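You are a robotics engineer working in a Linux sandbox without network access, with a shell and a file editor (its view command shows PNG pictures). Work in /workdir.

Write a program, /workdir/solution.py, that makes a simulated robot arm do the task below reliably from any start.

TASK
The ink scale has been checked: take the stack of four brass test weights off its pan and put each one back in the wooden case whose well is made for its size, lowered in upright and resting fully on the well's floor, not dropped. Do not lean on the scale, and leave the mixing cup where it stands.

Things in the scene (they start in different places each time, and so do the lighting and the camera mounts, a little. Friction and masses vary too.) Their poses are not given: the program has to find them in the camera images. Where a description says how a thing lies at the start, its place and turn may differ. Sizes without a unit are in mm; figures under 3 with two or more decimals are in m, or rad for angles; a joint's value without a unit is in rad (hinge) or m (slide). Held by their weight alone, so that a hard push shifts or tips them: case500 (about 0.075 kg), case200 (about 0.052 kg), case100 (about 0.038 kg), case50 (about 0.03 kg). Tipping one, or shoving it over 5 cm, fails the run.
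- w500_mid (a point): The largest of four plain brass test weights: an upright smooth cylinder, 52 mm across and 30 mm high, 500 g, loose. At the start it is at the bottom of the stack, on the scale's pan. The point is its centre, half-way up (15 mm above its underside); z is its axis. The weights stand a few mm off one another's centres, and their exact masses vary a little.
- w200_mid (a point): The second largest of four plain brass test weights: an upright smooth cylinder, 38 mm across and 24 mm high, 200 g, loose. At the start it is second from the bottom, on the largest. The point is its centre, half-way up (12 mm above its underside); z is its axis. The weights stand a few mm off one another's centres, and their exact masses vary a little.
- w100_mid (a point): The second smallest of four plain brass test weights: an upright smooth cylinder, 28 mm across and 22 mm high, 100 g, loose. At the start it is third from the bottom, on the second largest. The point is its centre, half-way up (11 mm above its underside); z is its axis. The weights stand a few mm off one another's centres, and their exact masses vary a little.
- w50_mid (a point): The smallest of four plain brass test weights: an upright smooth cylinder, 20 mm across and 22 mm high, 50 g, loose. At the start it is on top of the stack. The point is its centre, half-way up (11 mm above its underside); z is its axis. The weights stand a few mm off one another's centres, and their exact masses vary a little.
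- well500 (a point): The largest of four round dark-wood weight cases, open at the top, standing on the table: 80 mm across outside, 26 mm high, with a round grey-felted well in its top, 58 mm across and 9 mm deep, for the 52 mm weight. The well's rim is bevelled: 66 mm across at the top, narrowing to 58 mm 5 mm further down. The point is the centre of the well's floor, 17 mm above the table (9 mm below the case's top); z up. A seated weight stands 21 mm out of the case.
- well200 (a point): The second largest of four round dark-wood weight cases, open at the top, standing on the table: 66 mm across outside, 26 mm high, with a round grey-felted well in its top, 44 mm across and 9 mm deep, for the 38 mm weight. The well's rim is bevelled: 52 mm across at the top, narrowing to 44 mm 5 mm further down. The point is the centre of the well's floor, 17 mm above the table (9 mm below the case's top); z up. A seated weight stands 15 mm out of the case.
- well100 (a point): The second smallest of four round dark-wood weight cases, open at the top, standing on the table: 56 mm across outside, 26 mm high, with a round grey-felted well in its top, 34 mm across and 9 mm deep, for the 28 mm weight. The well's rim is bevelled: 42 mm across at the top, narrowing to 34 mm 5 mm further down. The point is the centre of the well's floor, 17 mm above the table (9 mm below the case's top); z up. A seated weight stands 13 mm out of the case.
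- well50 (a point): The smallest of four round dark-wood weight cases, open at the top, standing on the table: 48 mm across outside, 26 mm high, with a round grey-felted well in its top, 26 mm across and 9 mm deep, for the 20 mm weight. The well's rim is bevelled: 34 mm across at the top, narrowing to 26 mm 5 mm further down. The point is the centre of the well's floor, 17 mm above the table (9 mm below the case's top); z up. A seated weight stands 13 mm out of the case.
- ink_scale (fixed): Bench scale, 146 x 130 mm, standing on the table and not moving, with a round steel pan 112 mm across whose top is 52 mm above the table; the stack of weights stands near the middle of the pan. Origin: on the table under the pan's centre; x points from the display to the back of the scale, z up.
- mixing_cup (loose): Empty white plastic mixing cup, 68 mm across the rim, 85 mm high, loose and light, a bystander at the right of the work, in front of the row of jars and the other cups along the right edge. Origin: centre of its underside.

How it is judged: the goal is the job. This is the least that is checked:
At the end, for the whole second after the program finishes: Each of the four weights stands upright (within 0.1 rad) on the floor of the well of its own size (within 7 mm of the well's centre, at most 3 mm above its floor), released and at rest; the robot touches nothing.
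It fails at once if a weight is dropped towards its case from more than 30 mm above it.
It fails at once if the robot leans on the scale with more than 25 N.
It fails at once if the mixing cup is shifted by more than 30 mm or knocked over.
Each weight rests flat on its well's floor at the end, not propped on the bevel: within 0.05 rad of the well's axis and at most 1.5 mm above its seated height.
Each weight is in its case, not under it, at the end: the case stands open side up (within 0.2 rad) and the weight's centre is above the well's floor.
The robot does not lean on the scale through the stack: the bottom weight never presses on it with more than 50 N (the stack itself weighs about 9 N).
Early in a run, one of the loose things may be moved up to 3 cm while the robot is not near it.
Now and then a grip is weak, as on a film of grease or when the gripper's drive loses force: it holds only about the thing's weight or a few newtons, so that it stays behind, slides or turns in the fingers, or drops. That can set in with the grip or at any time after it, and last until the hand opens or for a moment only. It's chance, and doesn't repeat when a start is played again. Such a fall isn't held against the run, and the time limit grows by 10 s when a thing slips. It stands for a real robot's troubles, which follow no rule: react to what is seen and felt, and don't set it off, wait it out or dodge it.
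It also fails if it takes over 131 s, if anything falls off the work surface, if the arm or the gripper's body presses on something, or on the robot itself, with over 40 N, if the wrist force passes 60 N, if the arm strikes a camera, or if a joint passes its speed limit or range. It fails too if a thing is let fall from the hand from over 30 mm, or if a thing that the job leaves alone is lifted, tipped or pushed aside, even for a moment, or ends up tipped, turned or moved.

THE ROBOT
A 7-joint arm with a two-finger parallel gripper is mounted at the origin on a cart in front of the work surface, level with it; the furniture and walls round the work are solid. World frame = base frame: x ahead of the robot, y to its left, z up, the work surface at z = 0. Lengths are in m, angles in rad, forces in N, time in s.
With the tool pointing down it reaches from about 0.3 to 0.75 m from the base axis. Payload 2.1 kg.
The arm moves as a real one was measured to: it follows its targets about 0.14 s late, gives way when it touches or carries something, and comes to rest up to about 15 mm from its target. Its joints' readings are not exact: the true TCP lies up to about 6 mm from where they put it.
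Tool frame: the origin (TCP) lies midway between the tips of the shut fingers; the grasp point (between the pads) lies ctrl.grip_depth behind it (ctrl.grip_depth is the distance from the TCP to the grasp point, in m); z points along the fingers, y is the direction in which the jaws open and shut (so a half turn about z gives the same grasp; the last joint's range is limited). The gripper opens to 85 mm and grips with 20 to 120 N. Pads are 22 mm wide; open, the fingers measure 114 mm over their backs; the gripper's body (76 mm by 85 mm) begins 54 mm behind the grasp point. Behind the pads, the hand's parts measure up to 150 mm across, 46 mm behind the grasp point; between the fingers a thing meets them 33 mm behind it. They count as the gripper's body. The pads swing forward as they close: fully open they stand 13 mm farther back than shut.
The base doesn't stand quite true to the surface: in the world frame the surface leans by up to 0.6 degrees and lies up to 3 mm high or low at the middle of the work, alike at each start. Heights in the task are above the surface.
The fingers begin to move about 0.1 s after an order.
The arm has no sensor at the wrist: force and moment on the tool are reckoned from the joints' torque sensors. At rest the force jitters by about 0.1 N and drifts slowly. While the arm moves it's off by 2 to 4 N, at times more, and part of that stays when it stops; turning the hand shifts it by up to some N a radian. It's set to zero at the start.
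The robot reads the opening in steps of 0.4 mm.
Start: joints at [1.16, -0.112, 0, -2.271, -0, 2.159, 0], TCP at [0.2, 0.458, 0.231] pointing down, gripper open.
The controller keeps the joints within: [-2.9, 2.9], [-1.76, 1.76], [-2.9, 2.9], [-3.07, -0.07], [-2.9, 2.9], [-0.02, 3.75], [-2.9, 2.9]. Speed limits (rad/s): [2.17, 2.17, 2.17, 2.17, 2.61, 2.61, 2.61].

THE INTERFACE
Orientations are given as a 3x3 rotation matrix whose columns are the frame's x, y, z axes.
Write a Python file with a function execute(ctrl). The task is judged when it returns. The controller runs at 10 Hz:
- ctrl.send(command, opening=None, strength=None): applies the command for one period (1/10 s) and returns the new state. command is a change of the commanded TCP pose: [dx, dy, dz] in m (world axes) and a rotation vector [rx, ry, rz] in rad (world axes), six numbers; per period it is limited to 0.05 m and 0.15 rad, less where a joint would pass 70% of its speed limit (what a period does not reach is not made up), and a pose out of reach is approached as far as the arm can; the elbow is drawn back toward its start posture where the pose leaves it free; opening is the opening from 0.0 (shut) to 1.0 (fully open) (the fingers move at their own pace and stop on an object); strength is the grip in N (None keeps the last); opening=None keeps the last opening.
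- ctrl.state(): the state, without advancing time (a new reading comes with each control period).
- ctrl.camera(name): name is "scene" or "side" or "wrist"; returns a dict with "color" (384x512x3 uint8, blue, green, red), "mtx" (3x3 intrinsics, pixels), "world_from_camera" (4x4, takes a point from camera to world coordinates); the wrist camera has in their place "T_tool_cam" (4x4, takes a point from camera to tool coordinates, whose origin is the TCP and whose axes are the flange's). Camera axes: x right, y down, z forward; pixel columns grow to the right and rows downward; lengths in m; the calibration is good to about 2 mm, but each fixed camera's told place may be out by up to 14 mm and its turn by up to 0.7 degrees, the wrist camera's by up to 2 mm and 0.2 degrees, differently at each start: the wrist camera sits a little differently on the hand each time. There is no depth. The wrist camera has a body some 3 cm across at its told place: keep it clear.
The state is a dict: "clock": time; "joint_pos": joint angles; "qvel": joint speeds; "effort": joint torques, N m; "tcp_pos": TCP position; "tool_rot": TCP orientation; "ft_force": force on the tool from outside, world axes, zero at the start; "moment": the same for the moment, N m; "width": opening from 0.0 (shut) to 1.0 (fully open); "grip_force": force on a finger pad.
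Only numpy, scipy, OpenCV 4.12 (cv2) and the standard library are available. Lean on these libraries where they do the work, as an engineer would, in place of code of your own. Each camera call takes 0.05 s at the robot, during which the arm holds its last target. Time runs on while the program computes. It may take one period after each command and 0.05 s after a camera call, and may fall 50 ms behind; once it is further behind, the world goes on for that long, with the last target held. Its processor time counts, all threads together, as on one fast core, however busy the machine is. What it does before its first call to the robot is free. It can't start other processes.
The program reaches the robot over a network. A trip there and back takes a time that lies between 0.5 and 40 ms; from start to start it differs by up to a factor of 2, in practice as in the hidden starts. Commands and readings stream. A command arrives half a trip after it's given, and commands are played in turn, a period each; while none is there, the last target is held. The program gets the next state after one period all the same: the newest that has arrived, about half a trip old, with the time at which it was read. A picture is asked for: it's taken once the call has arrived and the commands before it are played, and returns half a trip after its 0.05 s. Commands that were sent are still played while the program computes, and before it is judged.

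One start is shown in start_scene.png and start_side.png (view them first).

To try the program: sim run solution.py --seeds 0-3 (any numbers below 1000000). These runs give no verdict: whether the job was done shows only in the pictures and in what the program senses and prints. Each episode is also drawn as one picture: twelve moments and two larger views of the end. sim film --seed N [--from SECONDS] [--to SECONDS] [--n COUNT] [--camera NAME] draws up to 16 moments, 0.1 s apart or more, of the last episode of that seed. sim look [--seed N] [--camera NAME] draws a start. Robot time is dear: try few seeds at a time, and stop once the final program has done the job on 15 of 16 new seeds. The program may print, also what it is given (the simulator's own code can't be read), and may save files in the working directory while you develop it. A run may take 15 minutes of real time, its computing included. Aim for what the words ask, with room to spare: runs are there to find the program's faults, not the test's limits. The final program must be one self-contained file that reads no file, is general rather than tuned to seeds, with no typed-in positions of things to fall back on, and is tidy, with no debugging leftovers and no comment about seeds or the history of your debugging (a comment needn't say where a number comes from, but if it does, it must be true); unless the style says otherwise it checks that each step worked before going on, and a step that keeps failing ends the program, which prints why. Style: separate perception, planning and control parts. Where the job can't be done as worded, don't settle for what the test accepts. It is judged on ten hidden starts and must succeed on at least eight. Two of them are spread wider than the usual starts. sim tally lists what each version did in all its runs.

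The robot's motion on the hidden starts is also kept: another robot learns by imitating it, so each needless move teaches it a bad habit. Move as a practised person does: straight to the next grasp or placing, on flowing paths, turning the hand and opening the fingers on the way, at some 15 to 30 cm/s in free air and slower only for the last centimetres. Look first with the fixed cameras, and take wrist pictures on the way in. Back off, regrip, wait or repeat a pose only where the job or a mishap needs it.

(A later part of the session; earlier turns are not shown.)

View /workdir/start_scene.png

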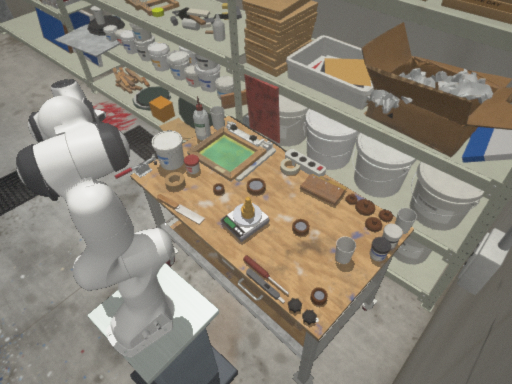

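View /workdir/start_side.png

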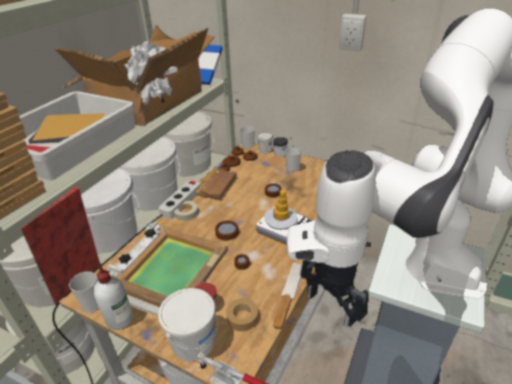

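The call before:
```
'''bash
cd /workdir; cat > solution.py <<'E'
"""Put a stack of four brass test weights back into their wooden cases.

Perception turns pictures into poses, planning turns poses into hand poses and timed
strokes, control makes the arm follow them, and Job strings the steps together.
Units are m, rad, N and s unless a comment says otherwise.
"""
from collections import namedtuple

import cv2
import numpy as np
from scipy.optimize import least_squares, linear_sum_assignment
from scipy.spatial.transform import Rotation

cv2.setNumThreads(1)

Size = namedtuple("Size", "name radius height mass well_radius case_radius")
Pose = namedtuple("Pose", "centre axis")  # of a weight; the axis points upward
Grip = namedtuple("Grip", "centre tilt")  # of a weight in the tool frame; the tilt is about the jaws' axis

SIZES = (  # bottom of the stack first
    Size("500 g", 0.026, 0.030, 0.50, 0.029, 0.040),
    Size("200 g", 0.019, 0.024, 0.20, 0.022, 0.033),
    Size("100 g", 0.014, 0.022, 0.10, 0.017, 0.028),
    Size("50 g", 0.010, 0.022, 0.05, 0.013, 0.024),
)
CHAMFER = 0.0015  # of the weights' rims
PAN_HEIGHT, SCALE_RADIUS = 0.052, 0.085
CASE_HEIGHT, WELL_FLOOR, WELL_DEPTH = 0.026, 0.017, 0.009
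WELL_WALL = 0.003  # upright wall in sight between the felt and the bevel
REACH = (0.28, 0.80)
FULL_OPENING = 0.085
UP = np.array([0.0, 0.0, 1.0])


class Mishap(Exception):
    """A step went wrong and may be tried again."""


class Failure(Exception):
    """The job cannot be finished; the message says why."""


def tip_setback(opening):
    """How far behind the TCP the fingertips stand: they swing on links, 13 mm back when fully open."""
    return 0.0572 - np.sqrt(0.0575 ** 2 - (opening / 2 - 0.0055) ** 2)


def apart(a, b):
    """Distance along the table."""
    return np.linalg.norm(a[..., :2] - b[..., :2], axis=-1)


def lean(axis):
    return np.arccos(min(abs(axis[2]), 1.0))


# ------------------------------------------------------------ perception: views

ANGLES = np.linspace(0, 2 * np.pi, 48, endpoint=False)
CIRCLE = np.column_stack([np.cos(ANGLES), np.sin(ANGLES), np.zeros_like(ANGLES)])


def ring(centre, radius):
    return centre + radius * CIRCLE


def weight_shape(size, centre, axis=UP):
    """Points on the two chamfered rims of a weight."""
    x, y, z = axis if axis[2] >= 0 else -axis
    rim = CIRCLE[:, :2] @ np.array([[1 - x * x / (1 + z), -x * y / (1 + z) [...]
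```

```text
seed 2: ran (34.08 s, 0.48 s of it while the program computed)
  peaks (forces smoothed over 0.04 s; joint_speed as a share of its limit): {'wrist_N': 11.74, 'joint_speed': 0.52}
  printed:
    0.5 mount [-1.4  0.   0.4] stack [489.2  33.1] 200 g [ 533.6 -382.7] 100 g [ 695.6 -115.4] 500 g [706.2 100.7] 50 g [503.8 243.2]
    2.7   weight 50 g True ([483.7   8.  139.8] ax [0. 0. 1.]) tcp [443.6  88.2 185.7]
    3.3   weight 50 g True ([481.1   9.  140.5] ax [0. 0. 1.]) tcp [479.9  21.4 178. ]
    3.9   weight 50 g True ([481.8   8.3 140.9] ax [0. 0. 1.]) tcp [482.4   8.7 173.2]
    4.8 GRASP 50 g ([ 0.2 -0.   1.1] t 0.00) err [-0.7  0.8 -0.4] yaw/pitch [0.8 0. ]
    6.0   well True [513.2 227.7  19.5] grip ([-0.4  0.2 -0.9] t -0.02) tcp [493.4 170.7 160. ]
    6.6   well True [513.  226.9  17.8] grip ([-0.5  0.1 -0.5] t -0.02) tcp [505.1 230.2  92.9]
    6.7   well True [512.8 226.7  17. ] grip ([-0.3  0.1 -0.2] t -0.01) tcp [506. 230.  82.]
    8.1 LOWERED off [ 0.6 -0.1  1.8] ([-0.3  0.1 -0.2] t -0.01) push 6.4 grip 59
    8.8 RELEASED [1.1 0.1 3.1]
    9.9   weight 100 g True ([481.7   8.4 118. ] ax [0. 0. 1.]) tcp [493.4  85.4 154.6]
    10.3   weight 100 g True ([481.5   9.4 118.9] ax [0. 0. 1.]) tcp [486.2  29.2 153.8]
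    10.8   weight 100 g True ([481.4   9.9 119.1] ax [0. 0. 1.]) tcp [480.3  10.6 148.9]
    11.6 GRASP 100 g ([ 0.7  0.  -2.1] t 0.00) err [0.7 0.3 2.3] yaw/pitch [0.4 0. ]
    12.9   well False [ 695.6 -115.4   17. ] grip ([ 0.5  0.3 -3.3] t -0.02) tcp [638.3 -85.9 135.1]
    13.3   well True [ 710.3 -109.8   19.5] grip ([ 0.8  0.4 -2.8] t -0.03) tcp [ 682.7 -111.9  121.2]
    13.8   well False [ 710.3 -109.8   19.5] grip ([ 0.7  0.3 -3. ] t -0.04) tcp [ 700.1 -111.1   56.4]
    15.3 LOWERED off [0.9 0.7 2.7] ([ 0.7  0.3 -3. ] t -0.04) push 4.8 grip 61
    16.1 RELEASED [ 1.4 -2.2  2.4]
    17.4   weight 200 g True ([481.1  12.1  95.3] ax [0. 0. 1.]) tcp [548.2 -21.1 129.3]
    17.8   weight 200 g True ([480.9   9.3  96.1] ax [0. 0. 1.]) tcp [494.9   3.2 132.6]
    18.2   weight 200 g True ([481.3   9.2  96.6] ax [0. 0. 1.]) tcp [480.3  10.8 126.3]
    19.3 GRASP 200 g ([-2.3 -0.  -1.4] t 0.00) err [-2.6  0.3 -0.4] yaw/pitch [0.4 0. ]
    21.3   well True [ 534.  -408.1   24.4] grip ([-2.7  0.1 -2.5] t -0.02) tcp [ 520.1 -313.1  127.4]
    21.9   well True [ 532.5 -405.9   24.3] grip ([-2.6  0.  -2.3] t 0.00) tcp [ 527.9 -396.8   95.9]
    22.0   well True [ 532.6 -405.9   24.2] grip ([-2.5  0.1 -2.2] t -0.02) tcp [ 528.4 -399.2   88.1]
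    23.5 LOWERED off [ 0.5  0.6 -0.2] ([-2.5  0.1 -2.2] t -0.02) push 5.2 grip 60
    24.2 RELEASED [0.6 0.4 1.1]
    26.3   weight 500 g True ([481.3  14.4  69.1] ax [0. 0. 1.]) tcp [491.8 -56.2 107. ]
    26.6   weight 500 g True ([481.6  14.2  69.5] ax [0. 0. 1.]) tcp [483.8  -6.  106.8]
    27.1   weight 500 g True ([481.6  13.7  69.5] ax [0. 0. 1.]) tcp [480.3  14.4 103.9]
    28.2 GRASP 500 g ([-2.7 -0.  -5.6] t 0.00) err [-2.8 -0.4 -1.4] yaw/pitch [0.3 0. ]
    29.6   well False [714.5  81.2  16.6] grip ([-2.9  0.2 -6.5] t -0.01) tcp [644.7  63.7 121.8]
    30.0   well True [715.3  82.2  17. ] grip ([-2.8  0.3 -6.5] t -0.03) tcp [697.8  79.4 118.1]
    30.2   well True [714.4  82.   17.2] grip ([-2.8  0.3 -6.6] t -0.03) tcp [710.6  82.6  90.9]
    31.9 LOWERED off [ 0.6 -0.8  2.7] ([-2.8  0.3 -6.6] t -0.03) push 4.4 grip 65
    32.7 RELEASED [ 0.8 -0.8  3. ]
    All four weights are in their cases.
    log 72594
seed 3: ran (35.02 s, 0.31 s of it while the program computed)
  peaks (forces smoothed over 0.04 s; joint_speed as a share of its limit): {'wrist_N': 11.89, 'joint_speed': 0.5}
  printed:
    0.5 mount [-0.1 -0.3  0.8] stack [463.  -21.3] 200 g [581.5 -54.1] 50 g [ 480.4 -189.5] 100 g [688.2 -41. ] 500 g [508.7 252.5]
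    2.8   weight 50 g True ([455.8   7.4 141.5] ax [0. 0. 1.]) tcp [418.9  46.1 186.4]
    3.5   weight 50 g True ([455.3   7.  141. ] ax [0. 0. 1.]) tcp [453.6  -2.3 179. ]
    3.9   weight 50 g True ([455.    6.8 141.7] ax [0. 0. 1.]) tcp [456.7   6.5 173.4]
    4.7 GRASP 50 g ([-0.4 -0.   1.1] t 0.00) err [-1.2  1.  -0.5] yaw/pitch [0.6 0. ]
    5.9   well True [ 487.  -194.8   19.5] grip ([-0.8 -0.   0.1] t -0.02) tcp [ 465.7 -120.1  162.8]
    6.2   well True [ 485.6 -195.    20.6] grip ([-1.   0.3  0.1] t -0.03) tcp [ 476.3 -173.3  131.8]
    6.5   well True [ 485.1 -195.    20.7] grip ([-0.7  0.   0.1] t -0.04) tcp [ 480.3 -193.1   90.9]
    8.6 LOWERED off [ 0.8 -0.3  1.7] ([-0.7  0.   0.1] t -0.04) push 2.7 grip 59
    9.3 RELEASED [ 1.2 -0.5  2.6]
    10.4   weight 100 g True ([454.2   8.1 119.6] ax [0. 0. 1.]) tcp [469.4 -63.8 158.5]
    10.7   weight 100 g True ([454.8   9.2 119.5] ax [0. 0. 1.]) tcp [458.6 -10.  154.6]
    11.2   weight 100 g True ([454.7   8.3 120.2] ax [0. 0. 1.]) tcp [453.1   6.  150.1]
    12.0 GRASP 100 g ([ 0.7  0.  -2.1] t 0.00) err [ 0.7 -0.   2.3] yaw/pitch [0.1 0. ]
    13.2   well False [688.2 -41.   17. ] grip ([ 0.6  0.  -3. ] t -0.01) tcp [611.3 -23.5 136.4]
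    13.6   well True [694.6 -43.7  20.5] grip ([ 0.4  0.2 -3.3] t -0.01) tcp [668.2 -34.6 123.3]
    13.9   well True [694.1 -43.5  20.7] grip ([ 0.4 -0.  -3.4] t -0.01) tcp [684.6 -39.3  71.3]
    15.5 LOWERED off [ 0.2 -0.2  1.3] ([ 0.4 -0.  -3.4] t -0.01) push 2.9 grip 61
    16.3 RELEASED [ 0.9 -0.5  0.7]
    17.5   weight 200 g True ([454.3   8.1  97.2] ax [0. 0. 1.]) tcp [539.2 -11.2 129.7]
    17.9   weight 200 g True ([452.8   9.   96.9] ax [0. 0. 1.]) tcp [476.2   0.8 134.5]
    18.4   weight 200 g True ([451.4   9.5  97.3] ax [0. 0. 1.]) tcp [452.3   5.7 128.3]
    19.2 GRASP 200 g ([ 0.2 -0.  -3.6] t 0.00) err [0.2 0.3 1.8] yaw/pitch [0.1 0. ]
    20.2   well False [588.6 -56.8  21.1] grip ([-0.3  0.  -5.3] t 0.01) tcp [516.6 -22.9 134.9]
    20.6   well True [587.6 -57.   21.2] grip ([-0.1  0.1 -4.9] t -0.01) tcp [575.5 -49.9 114.9]
    20.8   well True [587.5 -57.1  21.1] grip ([-0.1  0.  -5. ] t -0.01) tcp [583.9 -54.9  93. ]
    22.5 LOWERED off [0.3 0.1 0.9] ([-0.1  0.  -5. ] t -0.01) push 5.4 grip 62
    23.2 RELEASED [1.  0.  0.9]
    24.2   weight 500 g True ([454.1   8.1  69.9] ax [0. 0. 1.]) tcp [532.  -24.3 109.9]
    24.6   weight 500 g True ([453.5   9.3  70.4] ax [0. 0. 1.]) tcp [470.7   1.2 106.2]
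    24.9   weight 500 g True ([454.5   9.2  70.7] ax [0. 0. 1.]) tcp [454.    7.5 104.8]
    26.0 GRASP 500 g ([-3.1 -0.  -6. ] t 0.00) err [-3.  -1.  -1.1] yaw/pitch [0.5 0. ]
    500 g weight: it slipped out of the fingers
    27.0   weight 500 g True ([453.1   9.2  70.3] ax [0. 0. 1.]) tcp [459.2  37.1 128.1]
    27.6   weight 500 g True ([452.9   9.   70.4] ax [0. 0. 1.]) tcp [454.7  18.4 120.6]
    28.8 GRASP 500 g ([ 0.2  0.  -8.1] t 0.00) err [ 0.3 -0.4  1.1] yaw/pitch [0.2 0. ]
    30.3   well True [498.5 255.9  19.4] grip ([-0.5  0.  -4.1] t 0.01) tcp [488.1 178.7 124.2]
    30.7   well True [498.1 256.5  19.1] grip ([-0.4  0.1 -4. ] t 0.01) tcp [498.9 245.1 116.7]
    31.0   well True [498.3 256.2  19. ] grip ([-0.4  0.1 -4. ] t 0.00) tcp [494.8 253.3  93.3]
    32.9 LOWERED off [ 1.3 -0.7  0.7] ([-0.4  0.1 -4. ] t 0.00) push 5.3 grip 68
    33.6 RELEASED [ 1.5 -0.6  0.7]
    All four weights are in their cases.
    log 60408
seed 2 drawn, picture: /workdir/pics/film_8_2.png
seed 3 drawn, picture: /workdir/pics/film_8_3.png
2 run
```

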